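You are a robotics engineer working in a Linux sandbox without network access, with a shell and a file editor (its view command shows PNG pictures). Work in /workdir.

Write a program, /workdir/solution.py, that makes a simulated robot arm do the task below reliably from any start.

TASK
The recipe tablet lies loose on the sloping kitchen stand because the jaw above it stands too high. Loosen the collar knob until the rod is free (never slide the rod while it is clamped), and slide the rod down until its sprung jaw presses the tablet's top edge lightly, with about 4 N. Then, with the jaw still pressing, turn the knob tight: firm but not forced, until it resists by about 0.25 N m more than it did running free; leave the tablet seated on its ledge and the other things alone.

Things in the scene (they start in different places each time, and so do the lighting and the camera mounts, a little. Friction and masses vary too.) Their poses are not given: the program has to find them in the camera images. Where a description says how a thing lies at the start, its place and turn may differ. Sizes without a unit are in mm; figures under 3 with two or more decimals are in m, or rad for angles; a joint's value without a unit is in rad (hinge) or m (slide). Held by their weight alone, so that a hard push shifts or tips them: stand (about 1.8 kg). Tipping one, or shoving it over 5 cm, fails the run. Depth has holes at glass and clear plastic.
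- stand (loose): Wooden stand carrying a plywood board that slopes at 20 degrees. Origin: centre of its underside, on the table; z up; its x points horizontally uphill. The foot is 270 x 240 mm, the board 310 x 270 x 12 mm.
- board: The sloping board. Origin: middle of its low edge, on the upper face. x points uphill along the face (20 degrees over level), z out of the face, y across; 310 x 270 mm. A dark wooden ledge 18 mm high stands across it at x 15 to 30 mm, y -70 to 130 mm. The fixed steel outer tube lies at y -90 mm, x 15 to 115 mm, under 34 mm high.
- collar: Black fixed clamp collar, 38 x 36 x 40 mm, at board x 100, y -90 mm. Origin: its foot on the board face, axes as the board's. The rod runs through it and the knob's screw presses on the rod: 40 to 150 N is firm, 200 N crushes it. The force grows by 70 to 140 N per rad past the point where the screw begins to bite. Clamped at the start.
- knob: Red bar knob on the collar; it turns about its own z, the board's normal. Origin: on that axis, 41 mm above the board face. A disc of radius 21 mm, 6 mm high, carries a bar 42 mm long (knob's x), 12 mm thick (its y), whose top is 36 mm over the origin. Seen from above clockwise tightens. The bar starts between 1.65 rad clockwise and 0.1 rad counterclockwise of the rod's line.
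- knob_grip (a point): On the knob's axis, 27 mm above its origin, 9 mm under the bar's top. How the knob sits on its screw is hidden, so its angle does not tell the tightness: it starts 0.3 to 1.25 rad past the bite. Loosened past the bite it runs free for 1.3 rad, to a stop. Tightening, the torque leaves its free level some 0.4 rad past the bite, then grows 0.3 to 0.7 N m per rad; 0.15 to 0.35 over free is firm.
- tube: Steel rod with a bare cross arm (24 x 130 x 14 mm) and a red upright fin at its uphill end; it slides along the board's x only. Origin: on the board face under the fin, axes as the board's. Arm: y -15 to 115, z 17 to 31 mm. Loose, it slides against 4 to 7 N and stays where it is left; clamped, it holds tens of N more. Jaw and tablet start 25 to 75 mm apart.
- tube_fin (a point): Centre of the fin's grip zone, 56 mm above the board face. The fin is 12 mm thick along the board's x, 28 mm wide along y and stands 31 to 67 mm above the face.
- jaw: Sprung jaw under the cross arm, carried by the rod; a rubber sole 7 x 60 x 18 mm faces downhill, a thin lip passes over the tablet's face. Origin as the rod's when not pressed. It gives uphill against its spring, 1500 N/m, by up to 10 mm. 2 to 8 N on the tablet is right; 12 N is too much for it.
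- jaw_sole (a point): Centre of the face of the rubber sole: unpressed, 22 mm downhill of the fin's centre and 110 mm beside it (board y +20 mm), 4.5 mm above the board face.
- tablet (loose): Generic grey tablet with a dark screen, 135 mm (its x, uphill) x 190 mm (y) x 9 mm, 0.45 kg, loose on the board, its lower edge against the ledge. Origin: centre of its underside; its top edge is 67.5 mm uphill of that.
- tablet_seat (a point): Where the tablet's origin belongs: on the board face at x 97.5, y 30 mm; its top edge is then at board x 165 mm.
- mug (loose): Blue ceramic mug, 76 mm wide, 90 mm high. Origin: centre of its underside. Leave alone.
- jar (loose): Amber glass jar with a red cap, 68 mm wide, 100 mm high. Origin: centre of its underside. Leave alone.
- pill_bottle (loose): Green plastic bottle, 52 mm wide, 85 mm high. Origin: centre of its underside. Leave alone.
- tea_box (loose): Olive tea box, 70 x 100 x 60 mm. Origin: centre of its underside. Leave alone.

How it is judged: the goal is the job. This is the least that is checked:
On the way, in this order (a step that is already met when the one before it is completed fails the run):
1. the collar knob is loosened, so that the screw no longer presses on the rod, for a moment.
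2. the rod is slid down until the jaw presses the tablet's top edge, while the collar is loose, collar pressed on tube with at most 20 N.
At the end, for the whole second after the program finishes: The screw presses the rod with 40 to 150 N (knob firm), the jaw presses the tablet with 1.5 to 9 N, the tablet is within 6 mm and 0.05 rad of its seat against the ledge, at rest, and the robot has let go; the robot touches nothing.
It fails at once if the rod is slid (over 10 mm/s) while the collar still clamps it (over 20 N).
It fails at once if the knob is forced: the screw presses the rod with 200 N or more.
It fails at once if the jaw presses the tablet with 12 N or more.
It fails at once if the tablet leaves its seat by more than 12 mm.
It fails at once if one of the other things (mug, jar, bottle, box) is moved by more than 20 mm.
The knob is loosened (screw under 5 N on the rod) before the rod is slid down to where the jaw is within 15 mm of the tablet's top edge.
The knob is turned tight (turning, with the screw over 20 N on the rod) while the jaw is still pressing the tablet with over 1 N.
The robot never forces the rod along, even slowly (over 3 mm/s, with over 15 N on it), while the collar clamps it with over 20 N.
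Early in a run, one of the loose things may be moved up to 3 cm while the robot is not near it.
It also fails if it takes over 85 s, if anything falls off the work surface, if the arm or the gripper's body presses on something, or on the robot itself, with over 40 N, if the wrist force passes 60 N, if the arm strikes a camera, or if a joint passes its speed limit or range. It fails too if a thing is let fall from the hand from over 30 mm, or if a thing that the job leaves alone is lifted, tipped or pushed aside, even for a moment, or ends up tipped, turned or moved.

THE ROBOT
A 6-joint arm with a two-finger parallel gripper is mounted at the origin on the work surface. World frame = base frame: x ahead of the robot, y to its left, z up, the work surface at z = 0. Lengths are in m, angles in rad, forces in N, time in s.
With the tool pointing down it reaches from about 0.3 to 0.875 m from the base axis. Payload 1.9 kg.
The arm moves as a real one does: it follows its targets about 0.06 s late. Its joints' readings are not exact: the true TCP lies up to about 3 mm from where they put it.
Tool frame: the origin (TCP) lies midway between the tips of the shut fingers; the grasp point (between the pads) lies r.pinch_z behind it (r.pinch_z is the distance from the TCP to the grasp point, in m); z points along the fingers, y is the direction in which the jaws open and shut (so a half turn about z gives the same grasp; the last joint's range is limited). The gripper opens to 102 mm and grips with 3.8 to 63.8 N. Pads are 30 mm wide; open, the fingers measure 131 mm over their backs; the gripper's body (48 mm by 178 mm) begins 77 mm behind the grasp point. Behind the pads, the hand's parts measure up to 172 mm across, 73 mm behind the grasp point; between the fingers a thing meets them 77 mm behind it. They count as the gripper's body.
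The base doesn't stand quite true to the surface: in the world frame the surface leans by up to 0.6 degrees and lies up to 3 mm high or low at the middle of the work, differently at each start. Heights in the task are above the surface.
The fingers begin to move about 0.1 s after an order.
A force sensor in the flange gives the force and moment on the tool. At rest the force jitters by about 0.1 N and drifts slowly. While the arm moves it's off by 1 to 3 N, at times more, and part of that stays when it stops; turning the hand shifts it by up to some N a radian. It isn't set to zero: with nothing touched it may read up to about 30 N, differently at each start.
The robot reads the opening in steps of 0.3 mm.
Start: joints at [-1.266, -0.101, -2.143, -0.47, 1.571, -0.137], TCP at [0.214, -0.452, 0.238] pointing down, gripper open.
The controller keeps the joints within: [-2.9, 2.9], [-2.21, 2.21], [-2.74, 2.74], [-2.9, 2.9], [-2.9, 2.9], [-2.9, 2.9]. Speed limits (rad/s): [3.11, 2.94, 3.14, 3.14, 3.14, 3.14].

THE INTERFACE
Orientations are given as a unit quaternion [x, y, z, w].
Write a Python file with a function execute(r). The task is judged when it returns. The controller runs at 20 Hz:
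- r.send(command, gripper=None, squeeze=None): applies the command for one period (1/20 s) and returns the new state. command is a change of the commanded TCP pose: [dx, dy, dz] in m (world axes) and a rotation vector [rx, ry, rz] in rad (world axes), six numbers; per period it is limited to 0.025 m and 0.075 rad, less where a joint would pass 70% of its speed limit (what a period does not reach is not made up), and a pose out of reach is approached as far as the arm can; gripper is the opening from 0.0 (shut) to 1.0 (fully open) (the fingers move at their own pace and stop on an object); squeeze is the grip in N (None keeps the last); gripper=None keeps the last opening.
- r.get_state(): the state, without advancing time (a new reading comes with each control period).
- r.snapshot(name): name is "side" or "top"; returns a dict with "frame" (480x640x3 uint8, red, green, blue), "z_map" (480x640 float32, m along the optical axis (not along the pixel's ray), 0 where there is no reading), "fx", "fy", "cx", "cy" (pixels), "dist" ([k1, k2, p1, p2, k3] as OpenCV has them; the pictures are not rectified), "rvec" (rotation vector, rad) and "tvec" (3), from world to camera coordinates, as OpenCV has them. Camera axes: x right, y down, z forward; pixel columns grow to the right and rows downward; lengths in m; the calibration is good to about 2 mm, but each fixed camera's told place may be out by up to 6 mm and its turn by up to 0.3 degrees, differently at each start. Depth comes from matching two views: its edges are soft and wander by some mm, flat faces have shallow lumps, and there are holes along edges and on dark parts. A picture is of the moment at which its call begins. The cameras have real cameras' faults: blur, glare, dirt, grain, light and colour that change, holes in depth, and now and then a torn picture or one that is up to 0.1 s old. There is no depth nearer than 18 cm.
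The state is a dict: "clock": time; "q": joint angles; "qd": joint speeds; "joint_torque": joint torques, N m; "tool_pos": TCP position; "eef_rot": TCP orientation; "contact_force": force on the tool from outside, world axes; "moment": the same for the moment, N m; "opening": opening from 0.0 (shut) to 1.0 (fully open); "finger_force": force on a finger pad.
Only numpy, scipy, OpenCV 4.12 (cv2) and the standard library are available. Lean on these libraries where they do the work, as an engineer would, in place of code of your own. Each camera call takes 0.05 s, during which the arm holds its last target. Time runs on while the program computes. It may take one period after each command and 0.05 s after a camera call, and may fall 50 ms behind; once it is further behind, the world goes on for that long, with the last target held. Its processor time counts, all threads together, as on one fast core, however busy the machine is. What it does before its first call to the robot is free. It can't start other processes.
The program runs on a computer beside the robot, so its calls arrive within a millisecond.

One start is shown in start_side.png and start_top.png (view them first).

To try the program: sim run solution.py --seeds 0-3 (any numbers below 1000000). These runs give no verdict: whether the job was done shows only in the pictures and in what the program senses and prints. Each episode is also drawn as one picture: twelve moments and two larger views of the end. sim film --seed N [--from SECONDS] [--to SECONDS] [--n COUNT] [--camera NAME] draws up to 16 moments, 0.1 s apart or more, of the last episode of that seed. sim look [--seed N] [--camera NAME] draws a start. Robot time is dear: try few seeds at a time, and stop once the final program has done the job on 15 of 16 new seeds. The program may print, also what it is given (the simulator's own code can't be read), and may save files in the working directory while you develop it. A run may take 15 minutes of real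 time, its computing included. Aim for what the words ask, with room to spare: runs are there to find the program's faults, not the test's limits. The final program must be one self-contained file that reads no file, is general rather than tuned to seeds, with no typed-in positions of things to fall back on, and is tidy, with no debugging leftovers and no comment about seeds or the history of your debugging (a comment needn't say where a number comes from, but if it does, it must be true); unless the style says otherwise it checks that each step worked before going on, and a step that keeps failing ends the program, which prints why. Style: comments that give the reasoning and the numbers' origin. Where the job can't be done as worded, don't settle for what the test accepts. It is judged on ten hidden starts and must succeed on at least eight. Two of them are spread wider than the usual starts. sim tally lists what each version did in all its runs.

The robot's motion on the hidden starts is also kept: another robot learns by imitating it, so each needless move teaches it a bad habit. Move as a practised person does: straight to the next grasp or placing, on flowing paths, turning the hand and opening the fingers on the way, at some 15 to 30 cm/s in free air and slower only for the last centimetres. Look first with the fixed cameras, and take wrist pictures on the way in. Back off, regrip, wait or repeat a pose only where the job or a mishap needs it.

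View /workdir/start_side.png

View /workdir/start_top.png

```bash
cd /workdir; ls -la; sim --help; sim run --help; sim film --help; sim look --help; python3 -V; nproc
```

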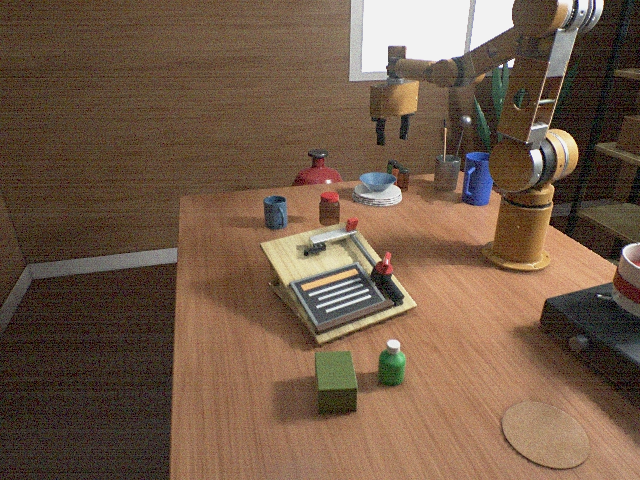

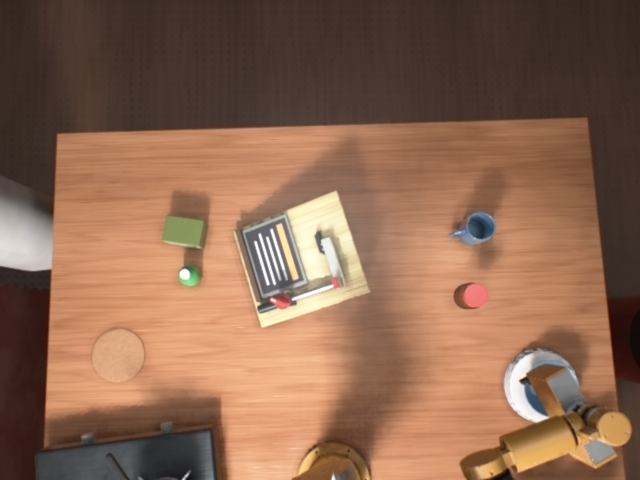

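```text
total 980
drwxr-xr-x  3 agent agent   4096 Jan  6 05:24 .
drwxr-xr-x 23 root  root    4096 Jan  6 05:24 ..
drwxr-xr-x  2 agent agent   4096 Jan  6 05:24 pics
-rw-r--r--  1 agent agent 683204 Jan  1  1970 start_side.png
-rw-r--r--  1 agent agent 306290 Jan  1  1970 start_top.png
usage: sim [-h] {run,look,film,tally} ...

positional arguments:
  {run,look,film,tally}

options:
  -h, --help            show this help message and exit
usage: sim run [-h] [--seeds SEEDS] [--film] program

positional arguments:
  program

options:
  -h, --help     show this help message and exit
  --seeds SEEDS
  --film
usage: sim film [-h] [--seed SEED] [--from START] [--to STOP] [--n N]
                [--camera CAMERA]

options:
  -h, --help       show this help message and exit
  --seed SEED
  --from START
  --to STOP
  --n N
  --camera CAMERA
usage: sim look [-h] [--seed SEED] [--camera CAMERA]

options:
  -h, --help       show this help message and exit
  --seed SEED
  --camera CAMERA
Python 3.13.15
4
```

```bash
cd /workdir; mkdir -p data; cat > cap.py <<'E'
import pickle, os, glob
def execute(r):
    d={'state':r.get_state(),'pinch':r.pinch_z}
    for k in range(3):
        for n in('top','side'): d[n,k]=r.snapshot(n)
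    i=len(glob.glob('/workdir/data/c*.pkl'))
    import time
    pickle.dump(d,open('/workdir/data/c_%d.pkl'%(abs(hash(float(d['top',0]['tvec'][0])))%100000),'wb'))
    print(d['state'],r.pinch_z,[a for a in dir(r) if not a.startswith('_')])
    for n in('top','side'): print({k:v for k,v in d[n,0].items() if k not in('frame','z_map')})
E
sim run cap.py --seeds 0-7; ls -lt data pics
```

```text
seed 0: ran (1.6 s)
  peaks (forces smoothed over 0.04 s; joint_speed as a share of its limit): {'wrist_N': 0.02, 'joint_speed': 0.0}
  printed:
    {'clock': 0.0, 'q': array([-1.26600489, -0.10128729, -2.14261856, -0.46976712,  1.57080287,
           -0.13701676]), 'qd': array([ 0.00091244, -0.0005216 , -0.00147201,  0.00041086, -0.00101564,
            0.00077938]), 'joint_torque': array([-4.11761912e-02, -1.84087325e+01,  2.11659884e+01, -4.53668443e+00,
           -1.31019576e-02,  1.03287935e-02]), 'tool_pos': array([ 0.21374001, -0.45181499,  0.23830661]), 'eef_rot': array([ 8.44859314e-01, -5.34988404e-01, -2.91144711e-04, -2.50266598e-04]), 'contact_force': array([  5.91938094,  11.21420141, -18.7733985 ]), 'moment': array([ 0.34909087, -0.02936142,  0.09308795]), 'finger_force': 0.0, 'opening': 0.9989603766182817} 0.0115 ['Unreachable', 'get_state', 'pinch_z', 'send', 'snapshot']
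    {'fx': 537.22, 'fy': 537.22, 'cx': 319.5, 'cy': 239.5, 'dist': array([0., 0., 0., 0., 0.]), 'rvec': array([ 2.15473206, -2.1319553 ,  0.14968173]), 'tvec': array([0.00365735, 0.60266418, 1.4013828 ])}
    {'fx': 463.1133333333333, 'fy': 462.9133333333333, 'cx': 319.70666666666665, 'cy': 245.05999999999997, 'dist': array([-7.390e-03, -5.318e-02, -5.800e-04,  2.000e-05,  3.621e-02]), 'rvec': array([ 0.30605771,  2.5730218 , -1.55488784]), 'tvec': array([0.57835803, 0.03601992, 1.33899207])}
seed 1: ran (1.6 s)
  peaks (forces smoothed over 0.04 s; joint_speed as a share of its limit): {'wrist_N': 0.02, 'joint_speed': 0.0}
  printed:
    {'clock': 0.0, 'q': array([-1.2660017 , -0.10128245, -2.14341443, -0.46980173,  1.57080124,
           -0.13699644]), 'qd': array([-0.00029759,  0.00023931, -0.00116616,  0.00027043,  0.00152743,
            0.0006908 ]), 'joint_torque': array([  0.13992715, -18.52446272,  19.30995329,  -4.51404245,
             0.02587167,   0.0240449 ]), 'tool_pos': array([ 0.21364721, -0.45151604,  0.23788892]), 'eef_rot': array([ 8.44854547e-01, -5.34995520e-01, -5.84277519e-04, -4.96847371e-04]), 'contact_force': array([  1.62498925, -10.80693438,  -4.84410742]), 'moment': array([0.02809577, 0.00738983, 0.00098391]), 'finger_force': 0.0, 'opening': 0.9989603766182817} 0.0115 ['Unreachable', 'get_state', 'pinch_z', 'send', 'snapshot']
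    {'fx': 537.22, 'fy': 537.22, 'cx': 319.5, 'cy': 239.5, 'dist': array([0., 0., 0., 0., 0.]), 'rvec': array([ 2.17504877, -2.14061293,  0.1754902 ]), 'tvec': array([-0.00785212,  0.60554769,  1.38334691])}
    {'fx': 463.1133333333333, 'fy': 462.9133333333333, 'cx': 319.70666666666665, 'cy': 245.05999999999997, 'dist': array([-7.390e-03, -5.318e-02, -5.800e-04,  2.000e-05,  3.621e-02]), 'rvec': array([ 0.3378789 ,  2.53094546, -1.56662567]), 'tvec': array([0.55464506, 0.04481214, 1.35605837])}
seed 2: ran (1.6 s)
  peaks (forces smoothed over 0.04 s; joint_speed as a share of its limit): {'wrist_N': 0.03, 'joint_speed': 0.0}
  printed:
    {'clock': 0.0, 'q': array([-1.26598532, -0.10090003, -2.14262334, -0.46979345,  1.57079754,
           -0.13698977]), 'qd': array([-0.00043149, -0.0005706 ,  0.00101808,  0.00034437,  0.00093942,
           -0.0009689 ]), 'joint_torque': array([-8.25727990e-02, -1.55059235e+01,  2.11657000e+01, -4.52400222e+00,
           -1.32292763e-02, -1.85990857e-02]), 'tool_pos': array([ 0.21374328, -0.45179735,  0.23811788]), 'eef_rot': array([ 8.44857257e-01, -5.34991489e-01, -4.32552229e-04, -3.66229577e-04]), 'contact_force': array([ -0.44403274,  -4.02265244, -16.14172288]), 'moment': array([ 0.11802115, -0.23424555,  0.05589432]), 'finger_force': 0.0, 'opening': 0.9989603766182817} 0.0115 ['Unreachable', 'get_state', 'pinch_z', 'send', 'snapshot']
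    {'fx': 537.22, 'fy': 537.22, 'cx': 319.5, 'cy': 239.5, 'dist': array([0., 0., 0., 0., 0.]), 'rvec': array([ 2.13008267, -2.13013142,  0.12091437]), 'tvec': array([0.03760451, 0.59558088, 1.38069291])}
    {'fx': 463.1133333333333, 'fy': 462.9133333333333, 'cx': 319.70666666666665, 'cy': 245.05999999999997, 'dist': array([-7.390e-03, -5.318e-02, -5.800e-04,  2.000e-05,  3.621e-02]), 'rvec': array([ 0.28819788,  2.55697283, -1.5544102 ]), 'tvec': array([0.56611892, 0.05449864, 1.3505149 ])}
seed 3: ran (1.6 s)
  peaks (forces smoothed over 0.04 s; joint_speed as a share of its limit): {'wrist_N': 0.02, 'joint_speed': 0.0}
  printed:
    {'clock': 0.0, 'q': array([-1.26599161, -0.10089839, -2.14341619, -0.46979707,  1.57081859,
           -0.13700023]), 'qd': array([-0.00052016,  0.00077654, -0.00114104,  0.00130526, -0.00018871,
           -0.00055241]), 'joint_torque': array([-1.56931779e-01, -1.57041789e+01,  1.92671981e+01, -4.48567675e+00,
           -8.24248466e-03, -3.72167942e-03]), 'tool_pos': array([ 0.21364952, -0.45149285,  0.23769697]), 'eef_rot': array([ 8.44858114e-01, -5.34989571e-01, -7.27820802e-04, -6.29472483e-04]), 'contact_force': array([5.32846585, 0.06588513, 0.66814788]), 'moment': array([-0.00860038, -0.0690687 ,  0.04557692]), 'finger_force': 0.0, 'opening': 0.9989603766182817} 0.0115 ['Unreachable', 'get_state', 'pinch_z', 'send', 'snapshot']
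    {'fx': 537.22, 'fy': 537.22, 'cx': 319.5, 'cy': 239.5, 'dist': array([0., 0., 0., 0., 0.]), 'rvec': array([ 2.17166048, -2.14025345,  0.12339543]), 'tvec': array([-0.004629  ,  0.58036574,  1.42347836])}
    {'fx': 463.1133333333333, 'fy': 462.9133333333333, 'cx': 319.70666666666665, 'cy': 245.05999999999997, 'dist': array([-7.390e-03, -5.318e-02, -5.800e-04,  2.000e-05,  3.621e-02]), 'rvec': array([ 0.33623675,  2.55902647, -1.54142275]), 'tvec': array([0.55305071, 0.00946476, 1.36011317])}
seed 4: ran (1.6 s)
  peaks (forces smoothed over 0.04 s; joint_speed as a share of its limit): {'wrist_N': 0.02, 'joint_speed': 0.0}
  printed:
    {'clock': 0.0, 'q': array([-1.26599968, -0.10089696, -2.14341076, -0.46978879,  1.57080372,
           -0.13700086]), 'qd': array([-7.88143465e-06,  3.25130231e-04, -2.97229763e-04, -1.03640548e-03,
           -4.15168155e-04,  3.18087195e-04]), 'joint_torque': array([ 1.15133229e-01, -1.56777271e+01,  1.92705212e+01, -4.50382087e+00,
           -2.52189874e-02, -1.40258069e-02]), 'tool_pos': array([ 0.2136425 , -0.45149577,  0.2376974 ]), 'eef_rot': array([ 8.44856125e-01, -5.34992709e-01, -7.34251937e-04, -6.25175415e-04]), 'contact_force': array([-13.36036796,  -1.19685897,  -3.99565683]), 'moment': array([-0.05851749,  0.36193286,  0.09573194]), 'finger_force': 0.0, 'opening': 0.9989603766182817} 0.0115 ['Unreachable', 'get_state', 'pinch_z', 'send', 'snapshot']
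    {'fx': 537.22, 'fy': 537.22, 'cx': 319.5, 'cy': 239.5, 'dist': array([0., 0., 0., 0., 0.]), 'rvec': array([ 2.11952774, -2.17818245,  0.14952941]), 'tvec': array([0.01760772, 0.6193032 , 1.40856273])}
    {'fx': 463.1133333333333, 'fy': 462.9133333333333, 'cx': 319.70666666666665, 'cy': 245.05999999999997, 'dist': array([-7.390e-03, -5.318e-02, -5.800e-04,  2.000e-05,  3.621e-02]), 'rvec': array([ 0.29041038,  2.58062884, -1.56772447]), 'tvec': array([0.59311486, 0.02475745, 1.33406691])}
seed 5: ran (1.6 s)
  peaks (forces smoothed over 0.04 s; joint_speed as a share of its limit): {'wrist_N': 0.02, 'joint_speed': 0.0}
  printed:
    {'clock': 0.0, 'q': array([-1.26599235, -0.10091029, -2.14341575, -0.46980577,  1.57080848,
           -0.1370103 ]), 'qd': array([ 2.04631408e-04,  1.32721904e-03, -3.92526239e-04, -2.07429672e-03,
           -1.66111890e-05, -5.14322201e-05]), 'joint_torque': array([-8.04204873e-02, -1.55056877e+01,  1.93156197e+01, -4.50341950e+00,
           -4.17213498e-02,  1.20150567e-02]), 'tool_pos': array([ 0.21364772, -0.45149646,  0.23770492]), 'eef_rot': array([ 8.44860617e-01, -5.34985637e-01, -7.23043437e-04, -6.18824137e-04]), 'contact_force': array([  2.49843162, -13.16549441,  -2.5987521 ]), 'moment': array([-0.90673565, -0.1049583 , -0.34561261]), 'finger_force': 0.0, 'opening': 0.9989603766182817} 0.0115 ['Unreachable', 'get_state', 'pinch_z', 'send', 'snapshot']
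    {'fx': 537.22, 'fy': 537.22, 'cx': 319.5, 'cy': 239.5, 'dist': array([0., 0., 0., 0., 0.]), 'rvec': array([ 2.14097305, -2.15633226,  0.14440099]), 'tvec': array([0.00412077, 0.5963259 , 1.41523243])}
    {'fx': 463.1133333333333, 'fy': 462.9133333333333, 'cx': 319.70666666666665, 'cy': 245.05999999999997, 'dist': array([-7.390e-03, -5.318e-02, -5.800e-04,  2.000e-05,  3.621e-02]), 'rvec': array([ 0.35924146,  2.56539269, -1.54084759]), 'tvec': array([0.5520721 , 0.0257896 , 1.35711386])}
seed 6: ran (1.6 s)
  peaks (forces smoothed over 0.04 s; joint_speed as a share of its limit): {'wrist_N': 0.02, 'joint_speed': 0.0}
  printed:
    {'clock': 0.0, 'q': array([-1.26600898, -0.10090871, -2.14341484, -0.46980211,  1.57079109,
           -0.13699105]), 'qd': array([-6.43356384e-04,  1.22210281e-03, -6.51746696e-05,  7.96675278e-05,
           -2.55899237e-04,  1.19517445e-04]), 'joint_torque': array([ 7.96521805e-02, -1.55808159e+01,  1.93079383e+01, -4.48357407e+00,
            2.26519162e-02,  1.14985852e-02]), 'tool_pos': array([ 0.21363606, -0.4515007 ,  0.23770385]), 'eef_rot': array([ 8.44851024e-01, -5.35000783e-01, -7.30310045e-04, -6.13581249e-04]), 'contact_force': array([-5.78655605, 14.97498534,  1.65352449]), 'moment': array([ 0.45030589,  0.22248083, -0.47636359]), 'finger_force': 0.0, 'opening': 0.9989603766182817} 0.0115 ['Unreachable', 'get_state', 'pinch_z', 'send', 'snapshot']
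    {'fx': 537.22, 'fy': 537.22, 'cx': 319.5, 'cy': 239.5, 'dist': array([0., 0., 0., 0., 0.]), 'rvec': array([ 2.16554152, -2.12426098,  0.17638524]), 'tvec': array([-0.01191052,  0.6183916 ,  1.37614585])}
    {'fx': 463.1133333333333, 'fy': 462.9133333333333, 'cx': 319.70666666666665, 'cy': 245.05999999999997, 'dist': array([-7.390e-03, -5.318e-02, -5.800e-04,  2.000e-05,  3.621e-02]), 'rvec': array([ 0.30959066,  2.55904488, -1.56061477]), 'tvec': array([0.56659719, 0.0189261 , 1.35859041])}
seed 7: ran (1.6 s)
  peaks (forces smoothed over 0.04 s; joint_speed as a share of its limit): {'wrist_N': 0.01, 'joint_speed': 0.0}
  printed:
    {'clock': 0.0, 'q': array([-1.26600004, -0.10128279, -2.14341721, -0.46980923,  1.57080863,
           -0.13700809]), 'qd': array([-0.00058051, -0.00026646,  0.00059829,  0.00046332,  0.00115176,
           -0.00044558]), 'joint_torque': array([ -0.1387699 , -18.41826223,  19.31165247,  -4.46482162,
            -0.03640695,  -0.03581092]), 'tool_pos': array([ 0.21364986, -0.45151582,  0.23788919]), 'eef_rot': array([ 8.44858108e-01, -5.34989899e-01, -5.79958881e-04, -4.98038876e-04]), 'contact_force': array([  3.15740244, -10.5074641 ,   1.144136  ]), 'moment': array([-0.24377131, -0.08837191, -0.11426997]), 'finger_force': 0.0, 'opening': 0.9989603766182817} 0.0115 ['Unreachable', 'get_state', 'pinch_z', 'send', 'snapshot']
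    {'fx': 537.22, 'fy': 537.22, 'cx': 319.5, 'cy': 239.5, 'dist': array([0., 0., 0., 0., 0.]), 'rvec': array([ 2.1555295 , -2.09559517,  0.15542531]), 'tvec': array([0.01145071, 0.60698925, 1.38050566])}
    {'fx': 463.1133333333333, 'fy': 462.9133333333333, 'cx': 319.70666666666665, 'cy': 245.05999999999997, 'dist': array([-7.390e-03, -5.318e-02, -5.800e-04,  2.000e-05,  3.621e-02]), 'rvec': array([ 0.35355965,  2.58820912, -1.54647995]), 'tvec': array([0.56423821, 0.00166608, 1.33147896])}
8 run
data:
total 100832
-rw-r--r-- 1 agent agent 12905273 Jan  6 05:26 c_85016.pkl
-rw-r--r-- 1 agent agent 12905273 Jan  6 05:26 c_28318.pkl
-rw-r--r-- 1 agent agent 12905273 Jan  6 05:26 c_74608.pkl
-rw-r--r-- 1 agent agent 12905273 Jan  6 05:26 c_75296.pkl
-rw-r--r-- 1 agent agent 12905273 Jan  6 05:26 c_42141.pkl
-rw-r--r-- 1 agent agent 12905273 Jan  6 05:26 c_62432.pkl
-rw-r--r-- 1 agent agent 12905273 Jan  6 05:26 c_15940.pkl
-rw-r--r-- 1 agent agent 12905273 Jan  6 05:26 c_59586.pkl

pics:
total 0
```

```bash
cd /workdir; i=0; for f in $(ls -tr data/c_*.pkl); do mv $f data/s$i.pkl; i=$((i+1)); done
cat > view.py <<'E'
import pickle,cv2,numpy as np
for n in('top','side'):
    ims=[pickle.load(open(f'data/s{i}.pkl','rb'))[n,0]['frame'][:,:,::-1] for i in range(8)]
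    ims.append(np.zeros_like(ims[0]))
    cv2.imwrite(f'pics/all_{n}.png',np.vstack([np.hstack(ims[k*3:k*3+3]) for k in range(3)]))
E
python3 view.py; python3 -c "import matplotlib; print(1)"
```

View /workdir/pics/all_top.png

View /workdir/pics/all_side.png

```text
Traceback (most recent call last):
  File "<string>", line 1, in <module>
    import matplotlib; print(1)
    ^^^^^^^^^^^^^^^^^
ModuleNotFoundError: No module named 'matplotlib'
```

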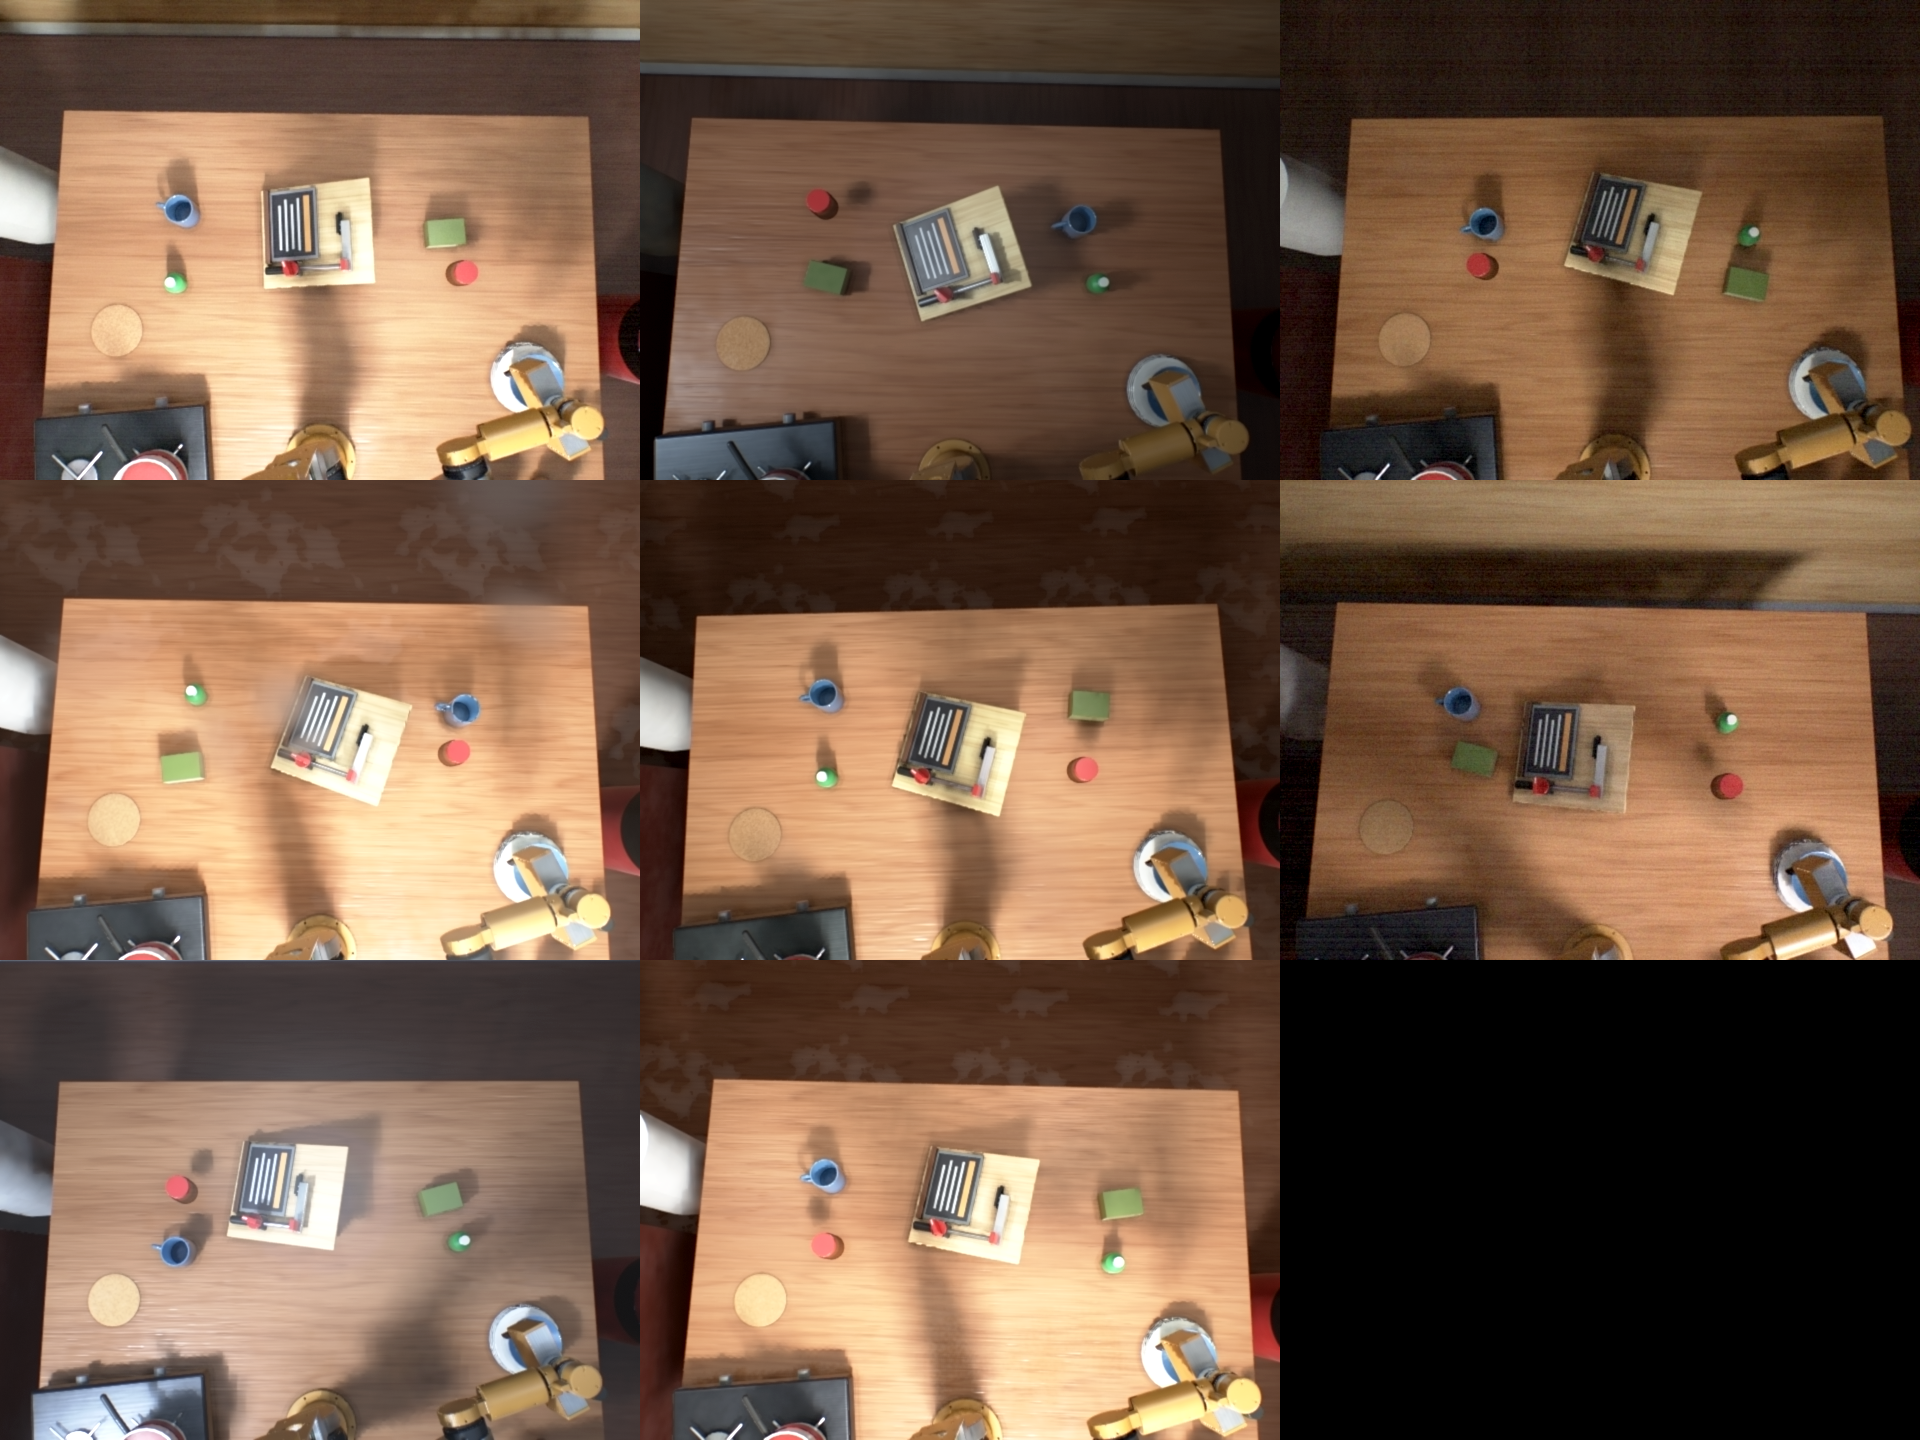

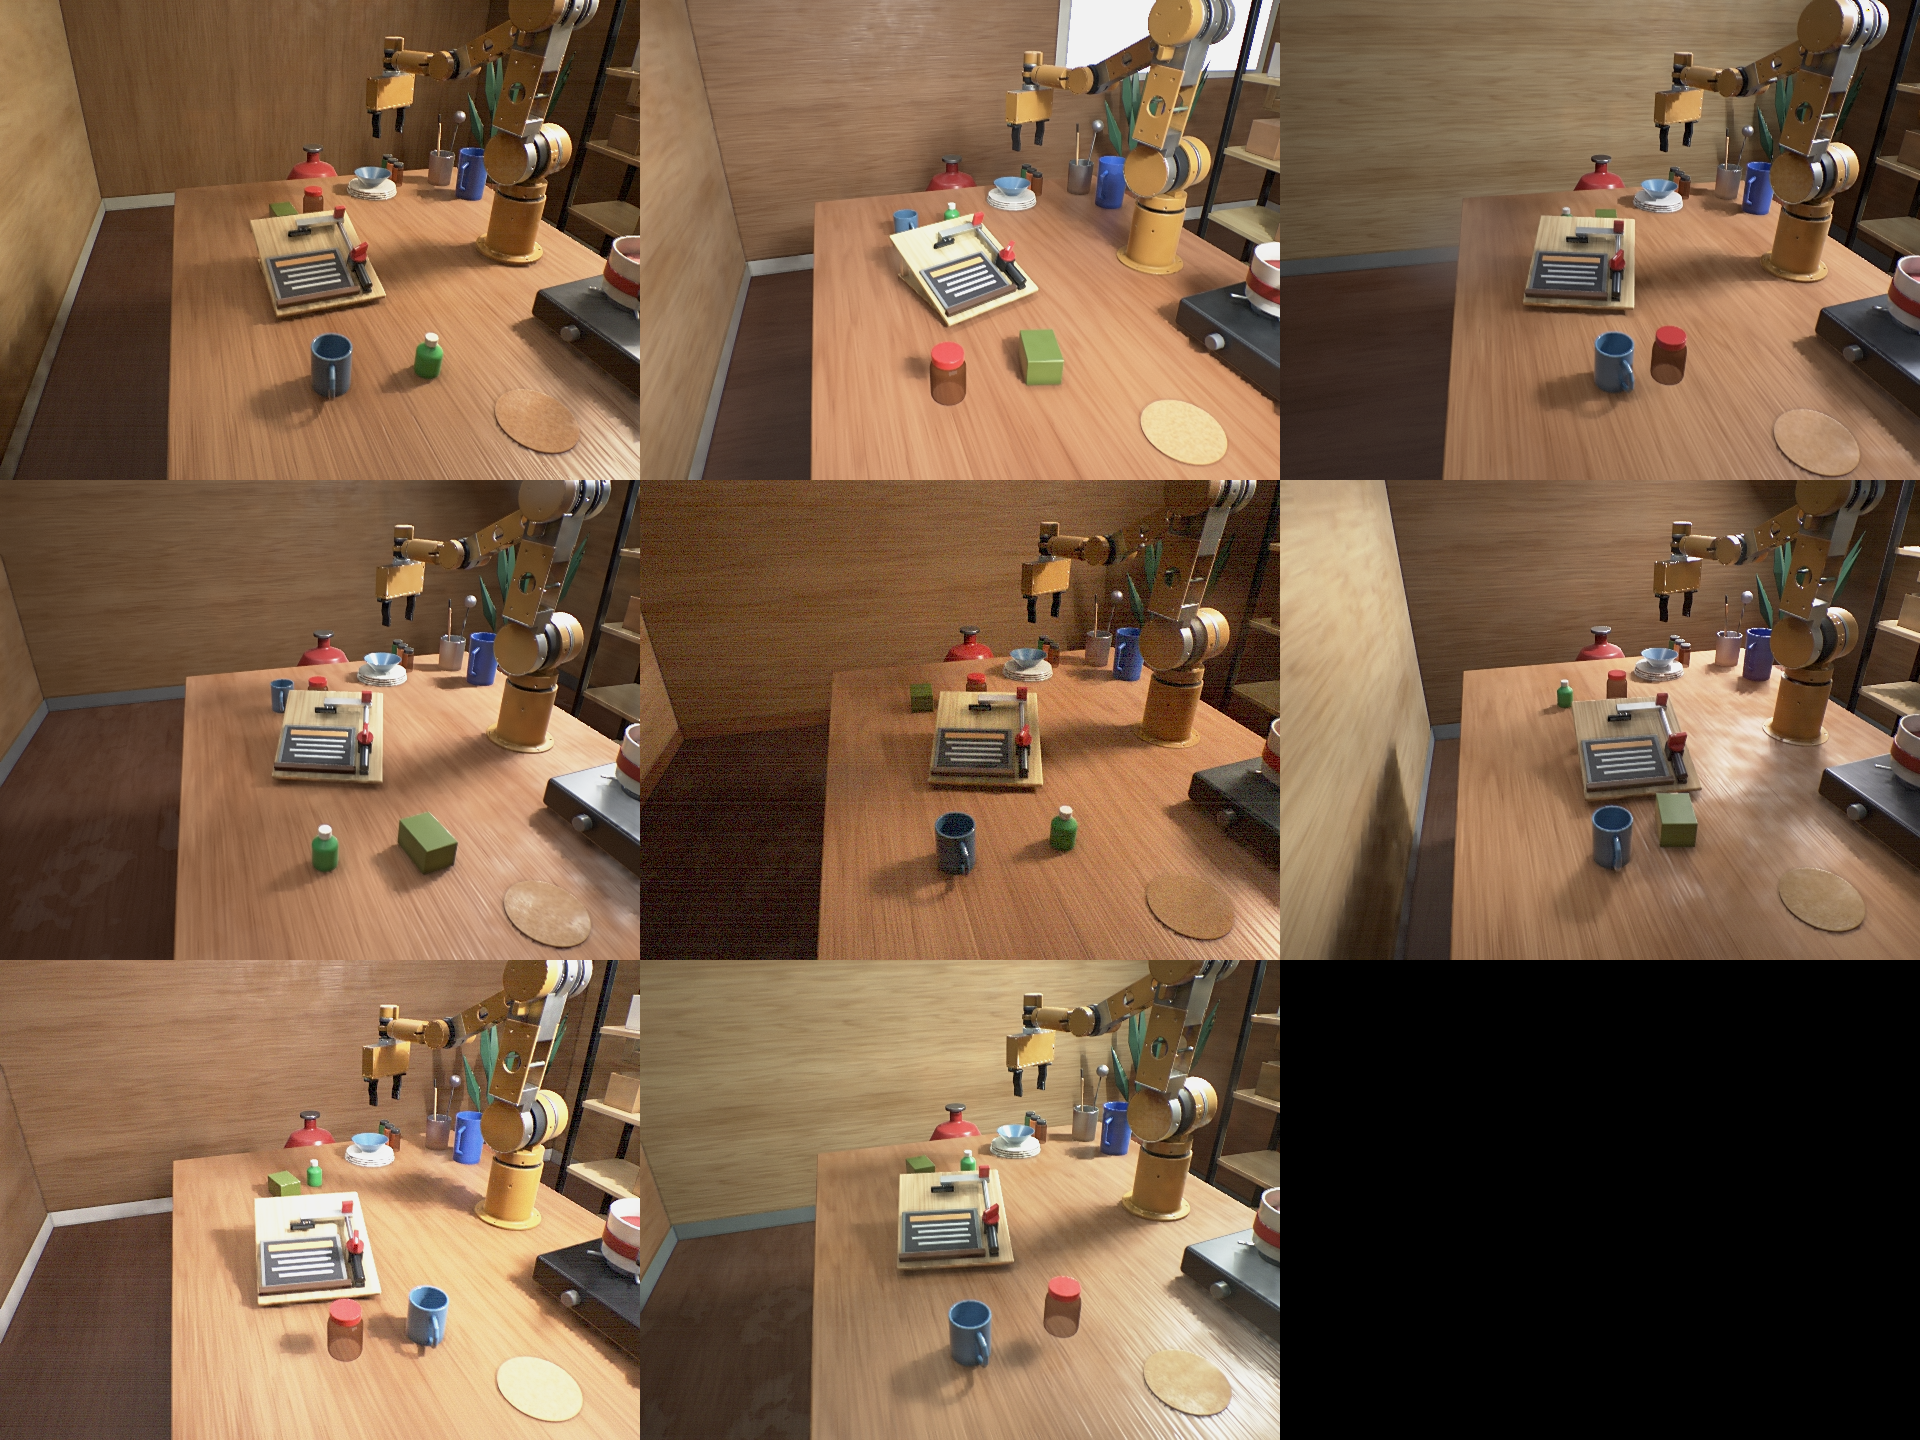

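```bash
cd /workdir; cat > view2.py <<'E'
import pickle,cv2,numpy as np
def cloud(s):
    K=np.array([[s['fx'],0,s['cx']],[0,s['fy'],s['cy']],[0,0,1]])
    u,v=np.meshgrid(np.arange(640.),np.arange(480.))
    p=cv2.undistortPoints(np.stack([u,v],-1).reshape(-1,1,2),K,s['dist']).reshape(480,640,2)
    z=s['z_map']; P=np.dstack([p*z[...,None],z]); R=cv2.Rodrigues(s['rvec'])[0]
    return (P-s['tvec'])@R
if __name__=='__main__':
  rows=[]
  for i in (0,1,4,5):
    d=pickle.load(open(f'data/s{i}.pkl','rb')); row=[]
    for n in('top','side'):
        s=d[n,0]; P=cloud(s)
        m=(s['z_map']>0)&(P[...,2]>.03)&(P[...,2]<.2)&(abs(P[...,1])<.17)&(P[...,0]>.35)&(P[...,0]<.8)
        v,u=np.nonzero(m); u=int(np.median(u)); v=int(np.median(v))
        sl=np.s_[v-80:v+80,u-80:u+80]
        h=cv2.applyColorMap(np.clip(P[...,2]/.2*255,0,255).astype('u1'),cv2.COLORMAP_TURBO); h[s['z_map']==0]=0
        row+=[cv2.resize(s['frame'][sl][:,:,::-1],None,fx=3,fy=3,interpolation=cv2.INTER_CUBIC),cv2.resize(h[sl],None,fx=3,fy=3,interpolation=0)]
    rows.append(np.hstack(row))
  cv2.imwrite('pics/z.png',np.vstack(rows))
E
python3 view2.py
```

View /workdir/pics/z.png

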